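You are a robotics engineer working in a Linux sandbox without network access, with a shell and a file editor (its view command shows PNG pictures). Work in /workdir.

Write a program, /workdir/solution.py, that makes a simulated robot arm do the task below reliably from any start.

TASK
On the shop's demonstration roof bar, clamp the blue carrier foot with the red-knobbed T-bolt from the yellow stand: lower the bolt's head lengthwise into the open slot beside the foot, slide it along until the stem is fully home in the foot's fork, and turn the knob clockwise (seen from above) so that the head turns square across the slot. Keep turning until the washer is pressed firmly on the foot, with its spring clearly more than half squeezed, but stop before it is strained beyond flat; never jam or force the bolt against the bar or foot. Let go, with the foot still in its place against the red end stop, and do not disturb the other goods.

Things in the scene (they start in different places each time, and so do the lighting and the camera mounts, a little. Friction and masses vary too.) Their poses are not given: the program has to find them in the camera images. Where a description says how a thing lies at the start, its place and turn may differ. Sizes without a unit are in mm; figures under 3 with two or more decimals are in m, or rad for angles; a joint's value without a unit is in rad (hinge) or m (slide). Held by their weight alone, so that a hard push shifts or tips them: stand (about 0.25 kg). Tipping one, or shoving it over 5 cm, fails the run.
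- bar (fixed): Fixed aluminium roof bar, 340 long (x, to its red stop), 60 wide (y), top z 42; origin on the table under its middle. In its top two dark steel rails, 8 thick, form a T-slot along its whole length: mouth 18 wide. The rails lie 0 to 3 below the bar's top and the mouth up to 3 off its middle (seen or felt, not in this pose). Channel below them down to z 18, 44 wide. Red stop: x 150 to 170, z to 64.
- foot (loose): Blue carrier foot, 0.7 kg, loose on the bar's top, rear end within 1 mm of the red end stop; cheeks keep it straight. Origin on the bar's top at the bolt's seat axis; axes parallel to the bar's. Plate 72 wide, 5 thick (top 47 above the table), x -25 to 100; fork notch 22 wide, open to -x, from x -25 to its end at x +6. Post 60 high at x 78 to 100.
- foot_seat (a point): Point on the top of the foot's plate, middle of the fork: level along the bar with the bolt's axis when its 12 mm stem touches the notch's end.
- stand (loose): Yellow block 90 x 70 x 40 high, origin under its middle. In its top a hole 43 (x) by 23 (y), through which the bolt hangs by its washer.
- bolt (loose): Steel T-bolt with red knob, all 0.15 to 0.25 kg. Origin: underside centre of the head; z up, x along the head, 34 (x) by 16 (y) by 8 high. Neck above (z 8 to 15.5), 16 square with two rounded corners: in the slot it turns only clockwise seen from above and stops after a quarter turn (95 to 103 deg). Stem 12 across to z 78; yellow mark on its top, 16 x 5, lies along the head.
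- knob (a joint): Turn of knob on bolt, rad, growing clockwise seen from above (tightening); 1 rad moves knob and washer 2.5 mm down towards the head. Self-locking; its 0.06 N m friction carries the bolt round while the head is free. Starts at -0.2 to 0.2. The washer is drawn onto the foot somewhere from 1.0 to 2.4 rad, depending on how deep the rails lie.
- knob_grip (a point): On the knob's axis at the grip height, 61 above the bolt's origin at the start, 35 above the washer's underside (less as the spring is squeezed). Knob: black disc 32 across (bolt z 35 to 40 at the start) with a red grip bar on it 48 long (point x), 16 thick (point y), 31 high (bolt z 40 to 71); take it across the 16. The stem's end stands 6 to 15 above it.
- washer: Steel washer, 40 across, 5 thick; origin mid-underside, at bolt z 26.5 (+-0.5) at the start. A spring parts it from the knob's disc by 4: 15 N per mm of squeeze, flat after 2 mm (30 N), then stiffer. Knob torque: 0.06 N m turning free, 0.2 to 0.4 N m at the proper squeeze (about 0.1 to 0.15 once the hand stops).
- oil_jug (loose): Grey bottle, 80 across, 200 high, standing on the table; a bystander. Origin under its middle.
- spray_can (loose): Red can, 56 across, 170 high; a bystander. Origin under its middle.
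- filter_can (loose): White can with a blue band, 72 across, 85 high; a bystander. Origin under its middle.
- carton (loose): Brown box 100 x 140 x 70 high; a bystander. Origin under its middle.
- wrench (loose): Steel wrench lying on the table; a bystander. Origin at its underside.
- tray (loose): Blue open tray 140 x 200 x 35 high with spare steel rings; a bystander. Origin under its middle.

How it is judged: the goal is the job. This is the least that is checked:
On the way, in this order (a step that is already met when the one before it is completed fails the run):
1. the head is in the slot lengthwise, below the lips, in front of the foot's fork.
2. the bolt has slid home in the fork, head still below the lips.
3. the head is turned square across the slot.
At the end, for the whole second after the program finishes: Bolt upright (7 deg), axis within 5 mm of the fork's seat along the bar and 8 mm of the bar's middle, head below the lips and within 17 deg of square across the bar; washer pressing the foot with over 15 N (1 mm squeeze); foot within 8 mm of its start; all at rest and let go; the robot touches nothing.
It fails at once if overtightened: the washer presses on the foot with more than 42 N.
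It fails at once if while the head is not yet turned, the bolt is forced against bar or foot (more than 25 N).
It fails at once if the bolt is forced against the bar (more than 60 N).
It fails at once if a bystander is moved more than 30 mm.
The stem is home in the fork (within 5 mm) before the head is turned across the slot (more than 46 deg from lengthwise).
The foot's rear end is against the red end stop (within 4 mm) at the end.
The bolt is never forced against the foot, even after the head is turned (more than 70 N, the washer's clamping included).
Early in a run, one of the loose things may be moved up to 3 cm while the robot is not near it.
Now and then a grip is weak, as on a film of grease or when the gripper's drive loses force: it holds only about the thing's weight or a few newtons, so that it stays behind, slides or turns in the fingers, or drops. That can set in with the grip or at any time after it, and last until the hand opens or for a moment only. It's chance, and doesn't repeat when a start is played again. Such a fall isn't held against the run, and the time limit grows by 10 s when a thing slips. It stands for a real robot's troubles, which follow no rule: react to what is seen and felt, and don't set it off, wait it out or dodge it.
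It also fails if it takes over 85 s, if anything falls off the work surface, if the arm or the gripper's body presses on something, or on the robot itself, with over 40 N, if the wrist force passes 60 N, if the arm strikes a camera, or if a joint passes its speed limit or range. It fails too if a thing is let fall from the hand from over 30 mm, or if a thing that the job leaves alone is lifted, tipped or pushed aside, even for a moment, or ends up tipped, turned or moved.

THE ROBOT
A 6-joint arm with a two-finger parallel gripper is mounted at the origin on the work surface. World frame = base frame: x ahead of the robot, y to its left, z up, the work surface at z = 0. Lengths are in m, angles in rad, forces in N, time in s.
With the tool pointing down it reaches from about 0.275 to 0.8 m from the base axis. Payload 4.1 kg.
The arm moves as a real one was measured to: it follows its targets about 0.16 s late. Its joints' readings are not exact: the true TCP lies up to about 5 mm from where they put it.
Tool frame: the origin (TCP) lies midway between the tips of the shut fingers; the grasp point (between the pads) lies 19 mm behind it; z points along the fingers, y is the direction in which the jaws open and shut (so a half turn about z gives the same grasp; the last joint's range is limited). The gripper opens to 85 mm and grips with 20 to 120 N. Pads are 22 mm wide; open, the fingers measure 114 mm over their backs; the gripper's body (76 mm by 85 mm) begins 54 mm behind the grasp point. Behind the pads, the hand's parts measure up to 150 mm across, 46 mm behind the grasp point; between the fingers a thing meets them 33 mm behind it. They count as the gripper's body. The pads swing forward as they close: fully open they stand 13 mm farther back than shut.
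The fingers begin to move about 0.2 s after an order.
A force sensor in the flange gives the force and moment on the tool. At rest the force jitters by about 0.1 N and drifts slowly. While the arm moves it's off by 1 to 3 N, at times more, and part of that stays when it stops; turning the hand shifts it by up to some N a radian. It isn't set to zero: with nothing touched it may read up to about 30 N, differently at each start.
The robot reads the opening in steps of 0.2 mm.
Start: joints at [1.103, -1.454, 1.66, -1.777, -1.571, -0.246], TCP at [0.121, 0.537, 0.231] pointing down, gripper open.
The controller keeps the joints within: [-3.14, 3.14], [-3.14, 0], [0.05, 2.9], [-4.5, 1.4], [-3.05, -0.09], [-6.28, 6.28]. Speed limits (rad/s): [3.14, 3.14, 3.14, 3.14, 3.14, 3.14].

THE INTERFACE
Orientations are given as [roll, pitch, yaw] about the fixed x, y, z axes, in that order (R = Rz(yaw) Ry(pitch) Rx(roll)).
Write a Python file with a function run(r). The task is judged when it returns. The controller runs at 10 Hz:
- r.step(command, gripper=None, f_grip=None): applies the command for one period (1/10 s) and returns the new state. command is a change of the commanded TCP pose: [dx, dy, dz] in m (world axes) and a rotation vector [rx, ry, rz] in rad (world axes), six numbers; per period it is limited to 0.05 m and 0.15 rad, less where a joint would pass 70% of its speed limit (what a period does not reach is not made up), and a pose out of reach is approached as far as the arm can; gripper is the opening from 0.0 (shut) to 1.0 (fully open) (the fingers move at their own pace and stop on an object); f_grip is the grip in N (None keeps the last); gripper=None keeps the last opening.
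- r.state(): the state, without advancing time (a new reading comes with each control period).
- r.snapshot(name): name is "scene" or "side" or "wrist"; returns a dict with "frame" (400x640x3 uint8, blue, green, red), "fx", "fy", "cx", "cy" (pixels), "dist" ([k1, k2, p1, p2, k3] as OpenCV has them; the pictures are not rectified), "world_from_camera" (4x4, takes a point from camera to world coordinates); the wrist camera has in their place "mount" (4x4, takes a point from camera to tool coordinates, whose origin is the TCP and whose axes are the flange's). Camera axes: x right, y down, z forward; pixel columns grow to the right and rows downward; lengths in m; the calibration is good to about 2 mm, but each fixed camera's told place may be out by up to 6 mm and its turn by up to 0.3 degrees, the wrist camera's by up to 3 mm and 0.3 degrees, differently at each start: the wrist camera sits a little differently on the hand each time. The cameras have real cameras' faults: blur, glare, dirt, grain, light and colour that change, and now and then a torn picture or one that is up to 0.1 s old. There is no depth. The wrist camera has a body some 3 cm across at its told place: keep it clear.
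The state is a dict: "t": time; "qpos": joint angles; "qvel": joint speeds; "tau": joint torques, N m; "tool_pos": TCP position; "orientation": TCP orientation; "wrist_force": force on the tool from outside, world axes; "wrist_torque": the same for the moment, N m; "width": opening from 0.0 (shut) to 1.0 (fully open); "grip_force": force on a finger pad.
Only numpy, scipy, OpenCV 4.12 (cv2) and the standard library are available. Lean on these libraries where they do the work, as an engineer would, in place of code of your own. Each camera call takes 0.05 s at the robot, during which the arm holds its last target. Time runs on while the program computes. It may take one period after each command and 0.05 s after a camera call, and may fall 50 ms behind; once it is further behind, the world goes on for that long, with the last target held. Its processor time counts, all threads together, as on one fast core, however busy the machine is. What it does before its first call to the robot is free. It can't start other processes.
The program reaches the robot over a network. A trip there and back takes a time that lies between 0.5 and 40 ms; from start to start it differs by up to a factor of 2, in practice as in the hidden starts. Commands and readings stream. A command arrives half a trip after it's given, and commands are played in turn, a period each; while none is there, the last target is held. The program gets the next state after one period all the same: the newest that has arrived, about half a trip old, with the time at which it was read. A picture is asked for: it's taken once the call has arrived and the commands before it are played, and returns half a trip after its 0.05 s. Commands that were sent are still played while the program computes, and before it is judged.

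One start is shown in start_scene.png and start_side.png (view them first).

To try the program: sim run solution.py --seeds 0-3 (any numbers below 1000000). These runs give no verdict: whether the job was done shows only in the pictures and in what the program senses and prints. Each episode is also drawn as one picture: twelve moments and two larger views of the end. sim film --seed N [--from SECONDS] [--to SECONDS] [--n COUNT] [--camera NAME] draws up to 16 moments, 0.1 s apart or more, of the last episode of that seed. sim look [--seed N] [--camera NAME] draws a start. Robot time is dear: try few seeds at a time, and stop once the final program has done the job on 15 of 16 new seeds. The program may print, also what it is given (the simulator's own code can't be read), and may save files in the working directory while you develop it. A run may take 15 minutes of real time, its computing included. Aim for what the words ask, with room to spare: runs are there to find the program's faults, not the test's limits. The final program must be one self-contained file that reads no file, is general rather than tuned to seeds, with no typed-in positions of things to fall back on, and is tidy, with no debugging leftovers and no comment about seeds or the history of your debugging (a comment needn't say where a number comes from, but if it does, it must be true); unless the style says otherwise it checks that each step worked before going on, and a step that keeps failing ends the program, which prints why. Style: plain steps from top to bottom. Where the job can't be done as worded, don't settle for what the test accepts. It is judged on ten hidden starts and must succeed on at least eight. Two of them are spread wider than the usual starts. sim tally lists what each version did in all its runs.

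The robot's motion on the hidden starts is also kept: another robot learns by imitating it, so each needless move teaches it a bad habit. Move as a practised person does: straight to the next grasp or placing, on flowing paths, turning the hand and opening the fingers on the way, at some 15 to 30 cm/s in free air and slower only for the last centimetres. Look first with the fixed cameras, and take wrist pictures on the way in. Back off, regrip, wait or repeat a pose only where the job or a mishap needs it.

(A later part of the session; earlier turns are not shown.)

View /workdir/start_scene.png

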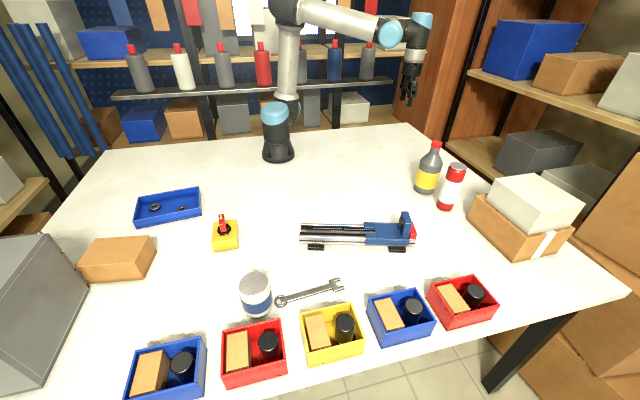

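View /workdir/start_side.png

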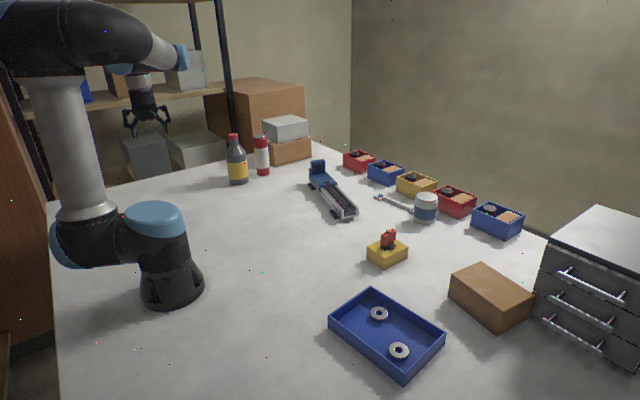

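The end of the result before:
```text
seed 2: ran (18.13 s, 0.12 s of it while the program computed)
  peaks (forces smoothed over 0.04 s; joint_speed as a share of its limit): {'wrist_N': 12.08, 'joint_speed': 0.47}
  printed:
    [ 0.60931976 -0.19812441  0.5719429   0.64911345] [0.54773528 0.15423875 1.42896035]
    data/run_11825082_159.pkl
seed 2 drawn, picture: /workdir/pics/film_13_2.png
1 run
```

```bash
cd /workdir; cat > show.py <<'E'
import sys,pickle,cv2,numpy as np
log,pics=pickle.load(open(sys.argv[1],'rb'))
im=[]
for k,p in enumerate(pics):
    if p['name']=='wrist':
        f=p['frame'].copy(); cv2.putText(f,'%d t=%.1f z=%.3f'%(k,p['after']['t'],p['after']['tool_pos'][2]),(5,20),0,.6,(0,255,0),2); im.append(f)
while len(im)%3: im.append(im[0]*0)
cv2.imwrite('m.png',np.vstack([np.hstack(im[i:i+3]) for i in range(0,len(im),3)]))
E
cat > plog.py <<'E'
import sys,pickle,numpy as np
np.set_printoptions(precision=2,suppress=True,linewidth=200,floatmode='fixed')
log,pics=pickle.load(open(sys.argv[1],'rb'))
t0,t1=(float(sys.argv[2]),float(sys.argv[3])) if len(sys.argv)>2 else (0,1e3)
s0=pics[0]['before']
for s in log:
  if t0<=s['t']<=t1:
    c=s0['tool_pos']+s['cmd'][:3]
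    print('%.2f'%s['t'],s['tool_pos']*1e3,'err',(c-s['tool_pos'])*1e3,'yaw %.3f'%s['orientation'][2],'F',s['wrist_force']-s0['wrist_force'],'T(cNm)',100*(s['wrist_torque']-s0['wrist_torque']),'w %.1f g %.0f'%(s['width']*85,s['grip_force']))
E
python3 show.py data/run_11825082_159.pkl; python3 plog.py data/run_11825082_159.pkl
```

View /workdir/m.png

```text
0.33 [121.50 535.75 231.30] err [ 5.22 -7.89  0.11] yaw 1.348 F [-0.47  0.46 -0.50] T(cNm) [ 9.08  6.64 -0.26] w 85.1 g 0
0.43 [125.31 530.06 231.33] err [ 12.92 -19.52   0.28] yaw 1.343 F [-0.96  0.48 -1.36] T(cNm) [13.18 10.12  1.76] w 85.1 g 0
0.53 [134.09 517.23 231.56] err [ 19.49 -29.77   0.33] yaw 1.331 F [-0.25  0.31  0.46] T(cNm) [10.91  6.41 -1.18] w 85.1 g 0
0.63 [147.06 498.27 231.93] err [ 21.87 -33.89   0.23] yaw 1.313 F [-1.24  2.09 -0.59] T(cNm) [5.71 4.30 2.66] w 85.1 g 0
0.73 [161.77 476.49 232.30] err [ 22.50 -35.20   0.13] yaw 1.292 F [-0.28 -1.22 -0.35] T(cNm) [ 2.89 -0.57 -1.04] w 85.1 g 0
0.83 [176.98 453.80 232.62] err [ 22.63 -35.59   0.09] yaw 1.270 F [-0.72 -1.40  0.76] T(cNm) [ 0.95 -2.98 -3.16] w 85.1 g 0
0.93 [192.30 430.84 232.89] err [ 22.66 -35.70   0.09] yaw 1.248 F [-1.09 -1.56 -0.39] T(cNm) [ 2.67  0.85 -2.81] w 85.1 g 0
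1.03 [207.64 407.80 233.13] err [ 22.66 -35.75   0.12] yaw 1.226 F [ 0.19 -0.60  1.06] T(cNm) [ 1.10 -1.90  0.35] w 85.1 g 0
1.13 [222.98 384.74 233.37] err [ 22.67 -35.78   0.16] yaw 1.204 F [-0.07 -2.37  1.62] T(cNm) [ 2.33 -2.37 -1.84] w 85.1 g 0
1.23 [238.31 361.69 233.60] err [ 22.68 -35.81   0.20] yaw 1.182 F [-1.75 -1.11  0.72] T(cNm) [ 2.65 -3.60 -0.65] w 85.1 g 0
1.33 [253.64 338.65 233.84] err [ 22.69 -35.85   0.23] yaw 1.160 F [-0.03 -1.79 -2.43] T(cNm) [ 3.76 -3.64 -0.19] w 85.1 g 0
1.43 [268.97 315.61 234.07] err [ 22.71 -35.89   0.28] yaw 1.138 F [ 0.33 -1.55 -2.07] T(cNm) [ 3.91 -2.60 -2.85] w 85.1 g 0
1.53 [284.28 292.58 234.31] err [ 22.74 -35.95   0.31] yaw 1.116 F [ 0.32  0.19 -2.49] T(cNm) [ 5.89 -3.52 -0.34] w 85.1 g 0
1.63 [299.60 269.56 234.55] err [ 22.77 -36.01   0.34] yaw 1.094 F [-0.43 -1.61 -1.03] T(cNm) [ 4.93 -4.15 -1.25] w 85.1 g 0
1.73 [314.92 246.54 234.82] err [ 22.79 -36.07   0.35] yaw 1.072 F [-0.96 -0.76 -1.00] T(cNm) [ 4.59 -4.22 -1.66] w 85.1 g 0
1.83 [330.22 223.51 235.06] err [ 22.83 -36.13   0.37] yaw 1.050 F [ 0.92 -0.98 -1.37] T(cNm) [ 3.78 -3.83 -1.24] w 85.1 g 0
1.93 [345.54 200.49 235.30] err [ 22.85 -36.19   0.41] yaw 1.028 F [-3.03 -0.58 -0.62] T(cNm) [ 5.11 -5.05 -0.90] w 85.1 g 0
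2.03 [360.84 177.45 235.60] err [ 22.90 -36.23   0.38] yaw 1.006 F [-0.70  0.00 -0.45] T(cNm) [ 5.52 -4.80  1.75] w 85.1 g 0
2.13 [376.15 154.41 235.90] err [ 22.93 -36.27   0.36] yaw 0.984 F [-0.83 -0.01 -0.66] T(cNm) [ 6.52 -5.41 -2.19] w 85.1 g 0
2.23 [391.46 131.36 236.20] err [ 22.97 -36.30   0.33] yaw 0.962 F [-1.77  0.76 -0.93] T(cNm) [ 5.54 -6.11 -1.22] w 85.1 g 0
2.33 [406.77 108.29 236.51] err [ 23.00 -36.31   0.30] yaw 0.940 F [-0.07 -0.31 -0.87] T(cNm) [ 6.80 -5.10 -1.38] w 85.1 g 0
2.43 [422.08  85.21 236.81] err [ 23.03 -36.32   0.27] yaw 0.918 F [-2.32 -0.79 -0.35] T(cNm) [ 8.51 -6.39 -1.67] w 85.1 g 0
2.53 [437.40  62.13 237.13] err [ 23.06 -36.32   0.23] yaw 0.896 F [-1.08 -0.71  0.10] T(cNm) [ 8.59 -5.51 -1.38] w 85.1 g 0
2.63 [452.71  39.02 237.44] err [ 23.09 -36.30   0.18] yaw 0.874 F [-0.62 -2.69  0.18] T(cNm) [10.25 -5.69 -0.37] w 85.1 g 0
2.73 [468.03  15.92 237.75] err [ 23.12 -36.28   0.14] yaw 0.852 F [ 0.95  0.21 -2.63] T(cNm) [ 8.71 -4.74 -0.72] w 85.1 g 0
2.83 [483.36  -7.19 238.06] err [ 23.14 -36.25   0.11] yaw 0.830 F [-2.98  0.09 -2.18] T(cNm) [ 9.31 -7.39 -3.53] w 85.1 g 0
2.93 [498.68 -30.30 238.37] err [ 23.16 -36.22   0.07] yaw 0.808 F [-1.82  0.46 -0.91] T(cNm) [ 8.34 -8.13 -1.21] w 85.1 g 0
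3.03 [514.01 -53.42 238.68] err [ 23.18 -36.18   0.04] yaw 0.786 F [-0.46 -1.81  0.78] T(cNm) [ 9.65 -7.70 -1.45] w 85.1 g 0
3.13 [529.35 -76.55 238.98] err [ 23.18 -36.14   0.01] yaw 0.764 F [-0.67 -1.10  0.98] T(cNm) [ 9.26 -8.53 -1.91] w 85.1 g 0
3.28 [ 548.58 -105.94  238.33] err [ 17.18 -26.64  -8.83] yaw 0.737 F [-0.83 -1.37 -0.58] T(cNm) [13.32 -7.47 -1.22] w 85.1 g 0
3.38 [ 559.82 -122.74  232.44] err [ 16.66 -25.97 -21.89] yaw 0.721 F [-1.38 -1.64  1.74] T(cNm) [ 9.45 -8.64 -0.51] w 85.1 g 0
3.48 [ 570.95 -139.49  218.73] err [ 15.46 -24.17 -29.51] yaw 0.705 F [-1.98 -1.43  1.14] T(cNm) [  7.97 -12.83  -4.28] w 85.1 g 0
3.58 [ 581.30 -155.16  200.09] err [ 14.61 -22.79 -31.28] yaw 0.690 F [-0.34 -1.83  1.84] T(cNm) [  7.38 -12.39  -0.42] w 85.1 g 0
3.74 [ 593.48 -174.02  173.21] err [  8.02 -12.35 -28.93] yaw 0.672 F [-1.60 -2.33  1.31] T(cNm) [  8.35 -13.55  -2.03] w 85.1 g 0
3.84 [ 598.87 -181.99  155.43] err [  6.75 -10.57 -29.21] yaw 0.665 F [-2.12 -1.24  1.99] T(cNm) [  8.38 -13.24  -0.07] w 85.1 g 0
3.94 [ 603.23 -188.74  136.98] err [  5.04  -7.80 -22.36] yaw 0.658 F [ 0.21 -0.66  0.00] T(cNm) [  9.10 -14.28  -0.43] w 85.1 g 0
4.04 [ 606.36 -193.66  122.76] err [  2.96  -4.46 -12.76] yaw 0.653 F [ 1.13 -2.83 -1.20] T(cNm) [  7.31 -13.29  -1.40] w 85.1 g 0
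4.19 [ 608.59 -197.19  112.43] err [ 0.73 -0.93 -2.43] yaw 0.650 F [-2.00 -1.50  0.73] T(cNm) [  8.24 -14.91  -1.77] w 85.1 g 0
4.29 [ 609.07 -197.84  110.66] err [ 0.25 -0.29 -0.66] yaw 0.649 F [-1.01 -1.20  0.37] T(cNm) [  8.36 -12.97   0.00] w 85.1 g 0
4.39 [ 609.24 -198.04  110.18] err [ 0.08 -0.08 -0.18] yaw 0.649 F [-0.77 -1.61  0.90] T(cNm) [ 10.05 -12.30  -2.68] w 85.1 g 0
4.49 [ 609.30 -198.10  110.05] err [ 0.02 -0.03 -0.05] yaw 0.649 F [-0.35 -0.90  1.19] T(cNm) [  8.94 -10.16   1.78] w 85.1 g 0
4.59 [ 609.32 -198.12  110.02] err [ 0.00 -0.01 -0.02] yaw 0.649 F [-0.62 -1.15  1.11] T(cNm) [  8.92 -11.56   0.42] w 85.1 g 0
4.75 [ 609.44 -198.19  109.26] err [-0.12  0.07 -9.26] yaw 0.649 F [-0.35 -0.97  1.69] T(cNm) [10.24 -9.35  1.29] w 85.1 g 0
4.85 [ 609.48 -198.20  103.60] err [ -0.16   0.08 -13.60] yaw 0.649 F [-0.67 -1.04  0.35] T(cNm) [  9.69 -10.95  -1.93] w 85.1 g 0
4.95 [ 609.45 -198.19   94.91] err [ -0.13   0.07 -14.91] yaw 0.649 F [-1.43 -1.76 -0.19] T(cNm) [ 11.67 -11.52  -0.02] w 85.1 g 0
5.05 [ 609.42 -198.18   85.27] err [ -0.10   0.06 -15.27] yaw 0.649 F [-2.29 -1.69 -0.19] T(cNm) [ 11.53 -12.25  -1.62] w 85.1 g 0
5.15 [ 609.42 -198.18   75.38] err [ -0.10   0.06 -15.38] yaw 0.649 F [-1.90 -2.76  0.06] T(cNm) [ 10.50 -11.38  -1.03] w 85.1 g 0
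5.25 [ 609.32 -198.13   65.93] err [ 0.00  0.00 -8.93] yaw 0.649 F [-1.05 -1.35 -0.15] T(cNm) [ 11.91 -11.57  -2.45] w 85.1 g 0
5.35 [ 609.27 -198.11   60.15] err [ 0.05 -0.02 -3.15] yaw 0.649 F [-1.95 -1.41 -0.02] T(cNm) [ 10.57 -12.98  -3.28] w 85.1 g 0
5.45 [ 609.25 -198.10   57.89] err [ 0.07 -0.03 -0.89] yaw 0.649 F [-1.80 -1.54  0.37] T(cNm) [  9.99 -12.74  -1.98] w 85.1 g 0
5.55 [ 609.30 -198.12   57.26] err [ 0.02 -0.01 -0.26] yaw 0.649 F [-2.06 -1.65  0.56] T(cNm) [  9.20 -12.36  -2.75] w 85.1 g 0
5.70 [ 609.32 -198.13   57.03] err [ 0.00  0.00 -0.03] yaw 0.649 F [-1.79 -1.53  0.99] T(cNm) [  8.51 -12.83  -2.51] w 85.1 g 0
5.80 [ 609.32 -198.13   57.01] err [-0.00  0.00 -0.01] yaw 0.649 F [-1.85 -1.64  0.92] T(cNm) [  7.27 -11.40  -0.78] w 85.1 g 0
5.90 [ 609.32 -198.12   57.00] err [-0.00 -0.00 -0.00] yaw 0.649 F [-2.02 -1.34  0.89] T(cNm) [  9.31 -11.86  -2.00] w 72.8 g 0
6.00 [ 609.33 -198.12   57.00] err [-0.01 -0.00 -0.00] yaw 0.649 F [-1.83 -1.41  0.79] T(cNm) [  9.15 -11.75  -2.37] w 58.7 g 0
6.10 [ 609.33 -198.12   57.00] err [-0.01 -0.00 -0.00] yaw 0.649 F [-1.86 -1.40  0.96] T(cNm) [  8.72 -15.03  -1.59] w 43.7 g 0
6.20 [ 609.32 -198.12   57.00] err [-0.00 -0.00  0.00] yaw 0.649 F [-1.64 -1.39  0.82] T(cNm) [ 10.38 -12.51  -3.30] w 28.0 g 0
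6.30 [ 609.40 -198.18   57.09] err [-0.08  0.05 -0.09] yaw 0.649 F [-1.76 -1.58  2.51] T(cNm) [12.22 -4.88 -1.70] w 15.2 g 44
6.40 [ 609.40 -198.18   57.15] err [-0.08  0.05 -0.15] yaw 0.649 F [-2.15 -1.98  2.12] T(cNm) [ 6.95 -8.16 -2.39] w 15.2 g 44
6.50 [ 609.40 -198.17   57.14] err [-0.08  0.05 -0.14] yaw 0.649 F [-2.00 -2.00  1.75] T(cNm) [ 8.75 -9.03 -0.66] w 15.2 g 44
6.60 [ 609.40 -198.17   57.14] err [-0.08  0.05 -0.14] yaw 0.649 F [-2.15 -2.01  1.92] T(cNm) [  8.33 -10.12  -1.00] w 15.2 g 44
6.70 [ 609.40 -198.17   57.14] err [-0.08  0.05 -0.14] yaw 0.649 F [-1.74 -1.97  2.14] T(cNm) [  7.91 -10.07  -3.05] w 15.2 g 44
6.80 [ 609.40 -198.17   57.14] err [-0.08  0.05 -0.14] yaw 0.649 F [-1.81 -1.84  1.92] T(cNm) [ 7.94 -8.44  1.46] w 15.2 g 44
6.96 [ 609.24 -198.09   57.84] err [ 0.08 -0.03  9.66] yaw 0.649 F [-1.42 -1.43 -2.30] T(cNm) [ 11.20 -14.83  -2.82] w 15.2 g 43
7.06 [ 608.99 -197.95   64.24] err [ 0.33 -0.17 24.26] yaw 0.649 F [-1.27 -1.68 -4.01] T(cNm) [12.26 -9.53 -1.63] w 15.2 g 43
7.16 [ 609.16 -198.05   79.74] err [ 0.16 -0.07 36.76] yaw 0.649 F [-0.26 -1.84 -2.41] T(cNm) [ 12.88 -12.52  -1.68] w 15.2 g 43
7.26 [ 609.55 -198.27  102.40] err [-0.23  0.14 35.52] yaw 0.649 F [-1.52 -2.36 -1.49] T(cNm) [ 11.76 -13.37  -2.57] w 15.2 g 43
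7.41 [ 609.56 -197.69  131.21] err [-2.03  7.04 21.95] yaw 0.651 F [-1.24 -3.49 -2.20] T(cNm) [  0.00 -12.15  -2.10] w 15.2 g 43
7.51 [ 608.16 -192.77  144.71] err [-4.15 16.85 17.15] yaw 0.664 F [ 0.07 -3.22 -3.04] T(cNm) [ -2.02 -14.81  -2.67] w 15.2 g 43
7.61 [ 605.51 -181.58  155.30] err [-6.70 27.37  8.39] yaw 0.694 F [-0.10 -3.84  0.45] T(cNm) [ -5.33 -14.07  -1.85] w 15.2 g 43
7.71 [ 601.46 -163.86  160.73] err [-8.54 34.31  1.60] yaw 0.741 F [-0.81 -3.32 -2.68] T(cNm) [ -0.37 -12.64  -0.67] w 15.2 g 43
7.81 [ 596.23 -141.66  161.89] err [-9.21 36.76 -0.91] yaw 0.799 F [-2.96 -3.22 -1.24] T(cNm) [ 5.96 -9.54 -3.29] w 15.2 g 43
7.91 [ 590.56 -117.72  161.30] err [-9.44 37.48 -1.67] yaw 0.863 F [-2.50 -3.57 -1.57] T(cNm) [ 9.12 -8.33 -1.37] w 15.2 g 43
8.01 [584.75 -93.26 160.16] err [-9.52 37.68 -1.90] yaw 0.927 F [-0.43 -1.52 -0.20] T(cNm) [ 6.41 -6.62 -1.59] w 15.2 g 43
8.11 [578.88 -68.66 158.87] err [-9.54 37.73 -1.95] yaw 0.993 F [ 1.90 -1.70  0.78] T(cNm) [ 6.19 -3.86 -1.18] w 15.2 g 43
8.21 [572.99 -44.02 157.52] err [-9.55 37.75 -1.96] yaw 1.058 F [-1.48 -1.55 -2.49] T(cNm) [ 5.55 -4.57 -0.90] w 15.2 g 43
8.31 [567.10 -19.39 156.17] err [-9.56 37.76 -1.97] yaw 1.124 F [-0.40 -0.17 -3.61] T(cNm) [ 5.15 -2.98 -1.86] w 15.2 g 43
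8.41 [561.20   5.26 154.80] err [-9.56 37.78 -1.95] yaw 1.190 F [ 1.29 -1.27 -2.33] T(cNm) [ 2.47 -2.40 -0.37] w 15.2 g 43
8.51 [555.34  29.69 153.45] err [-9.04 35.71 -1.83] yaw 1.255 F [-0.11 -1.11 -2.61] T(cNm) [ 5.53 -2.48 -1.80] w 15.2 g 43
8.61 [549.80  52.50 152.19] err [-7.38 29.12 -1.46] yaw 1.315 F [ 0.53 -0.80 -3.69] T(cNm) [ 9.89 -0.10 -2.53] w 15.2 g 43
8.76 [543.97  76.22 150.20] err [-4.23 16.61 -9.19] yaw 1.379 F [ 0.97 -0.53 -2.30] T(cNm) [ 3.97  0.08 -2.70] w 15.2 g 43
8.86 [541.56  86.33 144.14] err [ -2.44   9.05 -16.58] yaw 1.406 F [-0.55 -0.14 -0.86] T(cNm) [11.11  0.98 -1.58] w 15.2 g 43
8.96 [539.98  92.17 133.93] err [ -0.73   2.68 -13.73] yaw 1.422 F [-1.04  0.29 -2.99] T(cNm) [ 7.73  2.90 -0.24] w 15.2 g 43
9.06 [539.28  94.14 125.40] err [-0.03  0.70 -5.40] yaw 1.427 F [ 0.13 -0.52 -1.99] T(cNm) [ 1.24 -1.18  0.38] w 15.2 g 43
9.16 [539.13  94.66 121.53] err [ 0.13  0.19 -1.53] yaw 1.428 F [ 0.26 -1.34 -2.77] T(cNm) [-0.35 -1.49 -3.50] w 15.2 g 43
9.26 [539.11  94.79 120.31] err [ 0.14  0.05 -0.31] yaw 1.429 F [ 0.25 -0.62 -2.49] T(cNm) [-0.97 -1.31 -2.98] w 15.2 g 43
9.36 [539.13  94.83 119.96] err [0.13 0.01 0.04] yaw 1.429 F [ 0.29 -0.87 -1.82] T(cNm) [-1.45 -2.54 -0.72] w 15.2 g 43
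9.46 [539.13  94.85 119.86] err [ 0.12 -0.00  0.14] yaw 1.429 F [ 0.02 -0.59 -1.48] T(cNm) [-2.98  0.28 -1.13] w 15.2 g 43
9.56 [539.13  94.85 119.83] err [ 0.12 -0.00  0.17] yaw 1.429 F [-0.11 -1.04 -1.79] T(cNm) [-2.30 -2.60 -0.95] w 15.2 g 43
9.72 [539.29  94.85 119.02] err [-0.03 -0.01 -9.52] yaw 1.429 F [ 0.77 -0.98 -0.17] T(cNm) [-2.61 -3.32 -2.52] w 15.2 g 43
9.82 [539.35  94.85 112.98] err [ -0.09  -0.01 -14.65] yaw 1.429 F [-0.45 -1.00 -2.50] T(cNm) [-2.77 -1.18  0.19] w 15.2 g 43
9.92 [539.18  94.85 104.11] err [ 0.07 -0.01 -9.11] yaw 1.429 F [-0.46 -1.43 -3.02] T(cNm) [-0.22 -1.70  0.08] w 15.2 g 43
10.02 [539.07  94.84  98.18] err [ 0.19 -0.00 -3.18] yaw 1.429 F [-0.43  0.06 -1.68] T(cNm) [-0.28 -2.92 -0.72] w 15.2 g 43
10.12 [539.06  94.85  95.80] err [ 0.20 -0.01 -0.80] yaw 1.429 F [ 0.66 -0.66 -2.79] T(cNm) [-2.00 -0.20 -0.16] w 15.2 g 43
10.22 [539.10  94.85  95.10] err [ 0.15 -0.01 -0.10] yaw 1.429 F [ 0.41 -0.42 -2.17] T(cNm) [-2.69  0.73 -0.48] w 15.2 g 43
10.32 [539.12  94.85  94.90] err [ 0.13 -0.01  0.10] yaw 1.429 F [ 0.58 -0.40 -2.71] T(cNm) [-2.02  0.21 -0.58] w 15.2 g 43
10.42 [539.13  94.85  94.85] err [ 0.12 -0.01  0.15] yaw 1.429 F [ 0.25 -0.33 -2.20] T(cNm) [-1.45 -0.41 -2.63] w 15.2 g 43
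10.57 [539.13  94.85  94.82] err [ 0.12 -0.01  0.04] yaw 1.423 F [ 0.40 -0.61 -2.59] T(cNm) [-0.24 -1.53 -2.04] w 15.2 g 43
10.67 [539.14  94.85  94.73] err [ 0.12 -0.01 -0.16] yaw 1.384 F [ 1.06  0.49 -2.28] T(cNm) [-0.74 -3.55  1.43] w 15.2 g 43
10.77 [539.13  94.85  94.50] err [ 0.12 -0.01 -0.33] yaw 1.298 F [ 0.52 -0.49 -1.77] T(cNm) [ 0.22 -4.00 -0.93] w 15.2 g 43
10.87 [539.13  94.85  94.18] err [ 0.12 -0.01 -0.39] yaw 1.173 F [-0.58 -1.40 -1.80] T(cNm) [ 2.55 -3.39 -0.05] w 15.2 g 43
10.97 [539.13  94.85  93.81] err [ 0.12 -0.01 -0.41] yaw 1.032 F [-0.39 -0.36 -1.50] T(cNm) [ 4.83 -6.54 -1.56] w 15.2 g 43
11.07 [539.13  94.85  93.43] err [ 0.12 -0.01 -0.42] yaw 0.884 F [-1.72 -1.66 -0.58] T(cNm) [ 7.86 -7.93  0.76] w 15.2 g 43
11.17 [539.13  94.85  93.04] err [ 0.12 -0.01 -0.42] yaw 0.735 F [-1.77 -0.81 -1.59] T(cNm) [  9.12 -10.53  -0.10] w 15.2 g 43
11.27 [539.13  94.85  92.66] err [ 0.12 -0.01 -0.34] yaw 0.588 F [-1.36 -1.06 -1.85] T(cNm) [ 12.37 -13.55   0.35] w 15.2 g 43
11.37 [539.13  94.85  92.33] err [ 0.12 -0.01 -0.22] yaw 0.459 F [-2.61 -2.90 -2.28] T(cNm) [ 13.57 -17.03  -2.61] w 15.2 g 43
11.47 [539.13  94.85  92.08] err [ 0.12 -0.01 -0.08] yaw 0.360 F [-1.86 -2.34 -1.72] T(cNm) [ 14.78 -19.25  -3.65] w 15.2 g 43
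11.57 [539.13  94.85  91.92] err [ 0.12 -0.01  0.08] yaw 0.298 F [-2.55 -1.99 -2.45] T(cNm) [ 13.71 -19.66  -2.51] w 15.2 g 43
11.67 [539.13  94.85  91.86] err [ 0.12 -0.01  0.14] yaw 0.270 F [-2.13 -1.94 -2.38] T(cNm) [ 13.44 -20.24  -0.68] w 15.2 g 43
11.77 [539.13  94.85  91.83] err [ 0.12 -0.01  0.17] yaw 0.261 F [-1.98 -1.87 -1.42] T(cNm) [ 15.37 -20.79  -0.30] w 15.2 g 43
11.87 [539.13  94.85  91.83] err [ 0.12 -0.01  0.17] yaw 0.258 F [-1.48 -1.97 -1.51] T(cNm) [ 13.61 -20.33   0.33] w 15.2 g 43
11.97 [539.13  94.85  91.83] err [ 0.12 -0.01  0.17] yaw 0.257 F [-1.80 -2.04 -1.33] T(cNm) [ 14.07 -21.31  -1.06] w 15.2 g 43
12.07 [539.13  94.85  91.82] err [ 0.13 -0.01  0.18] yaw 0.257 F [-1.69 -2.28 -1.52] T(cNm) [ 14.35 -18.62   0.04] w 15.2 g 43
12.22 [539.14  94.85  91.80] err [ 0.12 -0.01 -0.20] yaw 0.257 F [-1.49 -2.32 -1.62] T(cNm) [ 13.84 -20.79   1.54] w 15.2 g 43
12.32 [539.13  94.85  91.56] err [ 0.12 -0.01 -0.36] yaw 0.257 F [-1.63 -2.28 -1.48] T(cNm) [ 14.87 -19.71   0.44] w 15.2 g 43
12.43 [539.14  94.85  91.22] err [ 0.12 -0.01 -0.42] yaw 0.257 F [-1.57 -1.91 -1.55] T(cNm) [ 13.11 -18.45  -0.93] w 15.2 g 43
12.53 [539.14  94.85  90.84] err [ 0.12 -0.01 -0.44] yaw 0.257 F [-1.43 -2.64 -1.53] T(cNm) [ 14.07 -18.29   1.36] w 15.2 g 43
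12.62 [539.13  94.85  90.44] err [ 0.12 -0.01 -0.44] yaw 0.257 F [-1.99 -2.53 -1.43] T(cNm) [ 14.36 -21.42  -0.69] w 15.2 g 43
12.72 [539.13  94.85  90.05] err [ 0.12 -0.01 -0.45] yaw 0.257 F [-1.52 -2.76 -1.23] T(cNm) [ 15.36 -19.15   0.34] w 15.2 g 43
12.82 [539.13  94.85  89.64] err [ 0.12 -0.01 -0.44] yaw 0.257 F [-2.27 -2.32 -1.10] T(cNm) [ 13.66 -20.61  -1.10] w 15.2 g 43
12.93 [539.13  94.85  89.24] err [ 0.12 -0.01 -0.44] yaw 0.257 F [-2.47 -2.56 -1.31] T(cNm) [ 14.42 -21.47  -1.41] w 15.2 g 43
13.03 [539.13  94.85  88.84] err [ 0.13 -0.01 -0.44] yaw 0.257 F [-2.28 -2.34 -1.17] T(cNm) [ 13.40 -20.64  -0.85] w 15.2 g 43
13.12 [539.13  94.85  88.44] err [ 0.12 -0.01 -0.44] yaw 0.257 F [-2.16 -2.22 -1.35] T(cNm) [ 14.00 -21.43  -1.47] w 15.2 g 43
13.22 [539.13  94.85  88.04] err [ 0.12 -0.01 -0.44] yaw 0.257 F [-2.53 -2.40 -1.53] T(cNm) [ 13.35 -20.61  -1.22] w 15.2 g 43
13.32 [539.13  94.85  87.64] err [ 0.12 -0.01 -0.44] yaw 0.257 F [-2.40 -2.36 -1.42] T(cNm) [ 13.47 -19.72  -0.31] w 15.2 g 43
13.43 [539.14  94.85  87.25] err [ 0.12 -0.01 -0.45] yaw 0.257 F [-2.59 -2.78 -1.43] T(cNm) [ 15.62 -21.85  -1.07] w 15.2 g 43
13.53 [539.13  94.85  86.84] err [ 0.12 -0.01 -0.44] yaw 0.257 F [-2.63 -2.42 -1.32] T(cNm) [ 13.01 -19.45  -1.55] w 15.2 g 43
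13.62 [539.13  94.85  86.45] err [ 0.12 -0.01 -0.45] yaw 0.257 F [-2.46 -2.42 -1.45] T(cNm) [ 14.56 -20.56  -1.19] w 15.2 g 43
13.72 [539.13  94.85  86.04] err [ 0.12 -0.01 -0.44] yaw 0.257 F [-2.43 -2.24 -2.04] T(cNm) [ 14.62 -19.24  -0.60] w 15.2 g 43
13.82 [539.13  94.85  85.64] err [ 0.13 -0.01 -0.44] yaw 0.257 F [-1.97 -2.71 -2.02] T(cNm) [ 13.21 -19.62  -0.73] w 15.2 g 43
13.93 [539.22  94.84  85.46] err [ 0.03  0.00 -0.66] yaw 0.257 F [-4.10 -2.08  4.55] T(cNm) [14.49 54.17 -1.21] w 15.2 g 44
14.03 [539.30  94.84  85.37] err [-0.05  0.00 -0.57] yaw 0.257 F [-6.57 -2.22  8.83] T(cNm) [ 14.72 112.17  -0.39] w 15.2 g 45
14.12 [539.34  94.84  85.35] err [-0.08  0.00 -0.55] yaw 0.257 F [-7.18 -2.52  9.88] T(cNm) [ 12.70 133.84   0.14] w 15.2 g 45
14.22 [539.34  94.84  85.35] err [-0.09  0.00 -0.55] yaw 0.257 F [-7.21 -2.42 10.65] T(cNm) [ 12.12 137.70  -1.13] w 15.2 g 45
14.32 [539.35  94.84  85.34] err [-0.10  0.00 -0.54] yaw 0.257 F [-7.31 -2.10 10.46] T(cNm) [ 11.76 138.15   0.71] w 15.2 g 45
14.43 [539.35  94.84  85.34] err [-0.09  0.00 -0.54] yaw 0.257 F [-7.22 -2.24 10.62] T(cNm) [ 12.88 139.29   0.20] w 15.2 g 45
14.53 [539.35  94.84  85.34] err [-0.09  0.00 -0.54] yaw 0.257 F [-7.38 -1.98 10.51] T(cNm) [ 11.44 138.97   1.64] w 15.2 g 45
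14.62 [539.35  94.84  85.35] err [-0.09  0.00 -0.55] yaw 0.257 F [-7.38 -2.30 10.73] T(cNm) [ 13.00 141.52  -1.00] w 15.2 g 45
14.72 [539.35  94.84  85.34] err [-0.09  0.00 -0.54] yaw 0.257 F [-7.25 -2.37 10.82] T(cNm) [ 11.54 140.88   0.01] w 15.2 g 45
14.88 [539.33  94.85  85.36] err [-0.08 -0.01 -0.11] yaw 0.251 F [-6.93 -1.92  9.65] T(cNm) [ 22.14 129.38   2.79] w 15.2 g 45
14.97 [539.29  94.93  85.46] err [-0.04 -0.09  0.71] yaw 0.212 F [-4.40 -1.11  2.65] T(cNm) [47.08 10.11  2.10] w 15.2 g 44
15.07 [539.14  94.87  85.74] err [ 0.11 -0.03  1.65] yaw 0.126 F [-2.92 -1.75 -1.74] T(cNm) [ 14.93 -23.95  -0.81] w 15.2 g 43
15.18 [539.13  94.85  86.65] err [ 0.13 -0.01  1.95] yaw 0.001 F [-4.42 -1.03 -1.98] T(cNm) [ 14.60 -27.60  -0.70] w 15.2 g 43
15.28 [539.13  94.85  87.80] err [ 0.12 -0.01  2.02] yaw -0.140 F [-4.76 -1.60 -2.47] T(cNm) [ 17.91 -29.83  -0.02] w 15.2 g 43
15.38 [539.13  94.85  88.99] err [ 0.12 -0.01  2.05] yaw -0.288 F [-4.35  0.01 -1.01] T(cNm) [ 12.07 -31.45   1.90] w 15.2 g 43
15.47 [539.13  94.85  90.20] err [ 0.12 -0.01  2.05] yaw -0.437 F [-5.65 -1.87 -0.18] T(cNm) [ 10.01 -36.29  -0.28] w 15.2 g 43
15.57 [539.13  94.85  91.41] err [ 0.12 -0.01  2.06] yaw -0.587 F [-5.49 -0.52 -1.62] T(cNm) [ 10.81 -39.81   1.21] w 15.2 g 43
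15.68 [539.14  94.85  92.64] err [ 0.12 -0.01  2.05] yaw -0.737 F [-3.46  0.39 -2.59] T(cNm) [  7.00 -41.39   4.35] w 15.2 g 43
15.78 [539.14  94.85  93.85] err [ 0.12 -0.01  2.05] yaw -0.887 F [-4.53  0.34 -1.91] T(cNm) [  4.50 -43.06   5.14] w 15.2 g 43
15.88 [539.13  94.85  95.06] err [ 0.12 -0.01  2.05] yaw -1.037 F [-5.13  0.78 -1.55] T(cNm) [  1.42 -44.79   4.43] w 15.2 g 43
15.97 [539.14  94.85  96.28] err [ 0.12 -0.01  2.02] yaw -1.187 F [-3.77 -0.04 -2.20] T(cNm) [ -1.74 -45.49   6.18] w 15.2 g 43
16.07 [539.14  94.85  97.45] err [ 0.11 -0.01  1.72] yaw -1.333 F [-5.44  1.35 -2.57] T(cNm) [ -6.76 -46.77   6.75] w 15.2 g 43
16.18 [539.14  94.85  98.44] err [ 0.11 -0.01  1.31] yaw -1.457 F [-5.29  1.21 -2.52] T(cNm) [ -9.44 -45.53   6.67] w 15.2 g 43
16.27 [539.14  94.85  99.16] err [ 0.11 -0.01  0.84] yaw -1.549 F [-4.82  0.68 -2.75] T(cNm) [-11.48 -48.15   7.11] w 15.2 g 43
16.38 [539.14  94.85  99.59] err [ 0.11 -0.01  0.41] yaw -1.603 F [-4.73  1.43 -2.68] T(cNm) [-11.40 -47.52   8.40] w 15.2 g 43
16.48 [539.15  94.85  99.76] err [ 0.11 -0.01  0.24] yaw -1.625 F [-4.37  1.69 -2.99] T(cNm) [-11.11 -45.83   7.82] w 15.2 g 43
16.57 [539.13  94.85  99.80] err [ 0.12 -0.01  0.20] yaw -1.632 F [-4.62  1.85 -2.31] T(cNm) [-13.69 -45.68   7.90] w 15.2 g 43
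16.68 [539.13  94.85  99.81] err [ 0.12 -0.01  0.19] yaw -1.634 F [-5.04  1.81 -2.48] T(cNm) [-12.17 -45.85   7.71] w 15.2 g 43
16.77 [539.13  94.85  99.82] err [ 0.12 -0.01  0.18] yaw -1.635 F [-4.81  1.82 -2.75] T(cNm) [-13.96 -47.63   8.42] w 15.2 g 43
```

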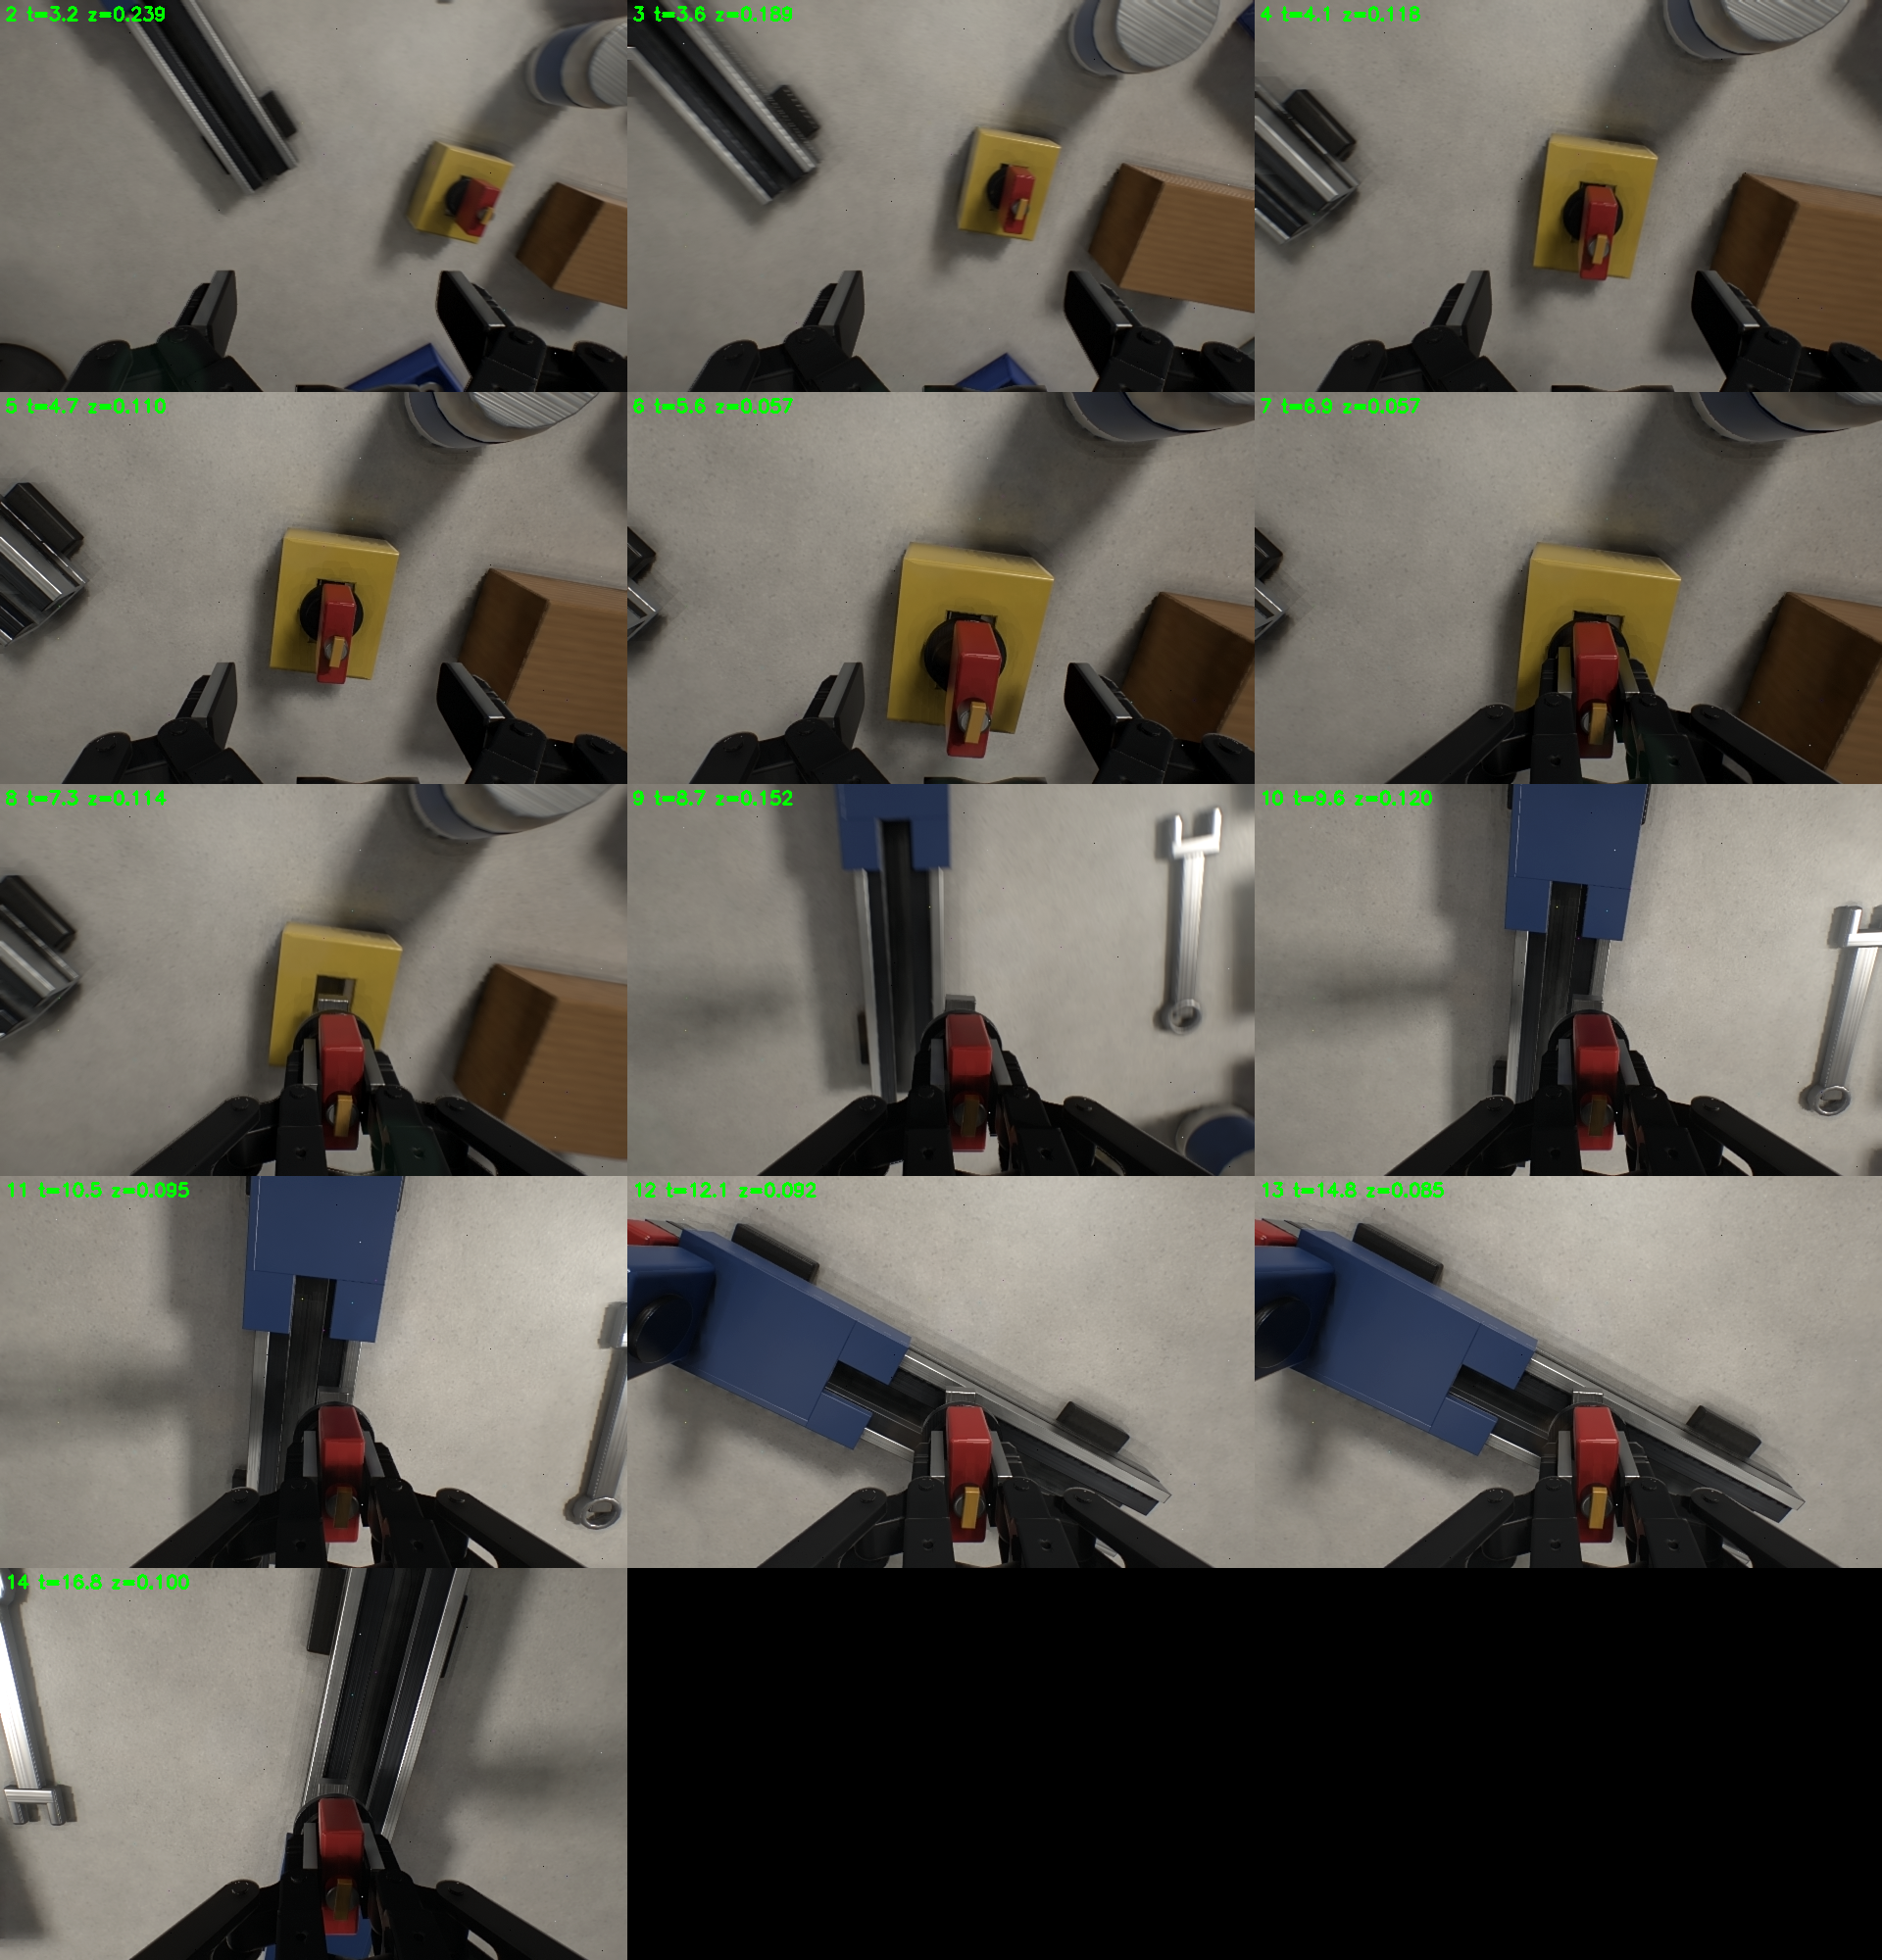

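```bash
cd /workdir; python3 -c "
import pickle,cv2,numpy as np
log,pics=pickle.load(open('data/run_11825082_159.pkl','rb'))
o=[]
for k in (10,11,6):
    f=pics[k]['frame'][40:400,240:410].astype(float)/255
    o.append(cv2.resize((f**0.55*255).astype('u1'),None,fx=3.8,fy=3.8,interpolation=cv2.INTER_CUBIC))
cv2.imwrite('m.png',np.hstack(o))"
```

View /workdir/m.png

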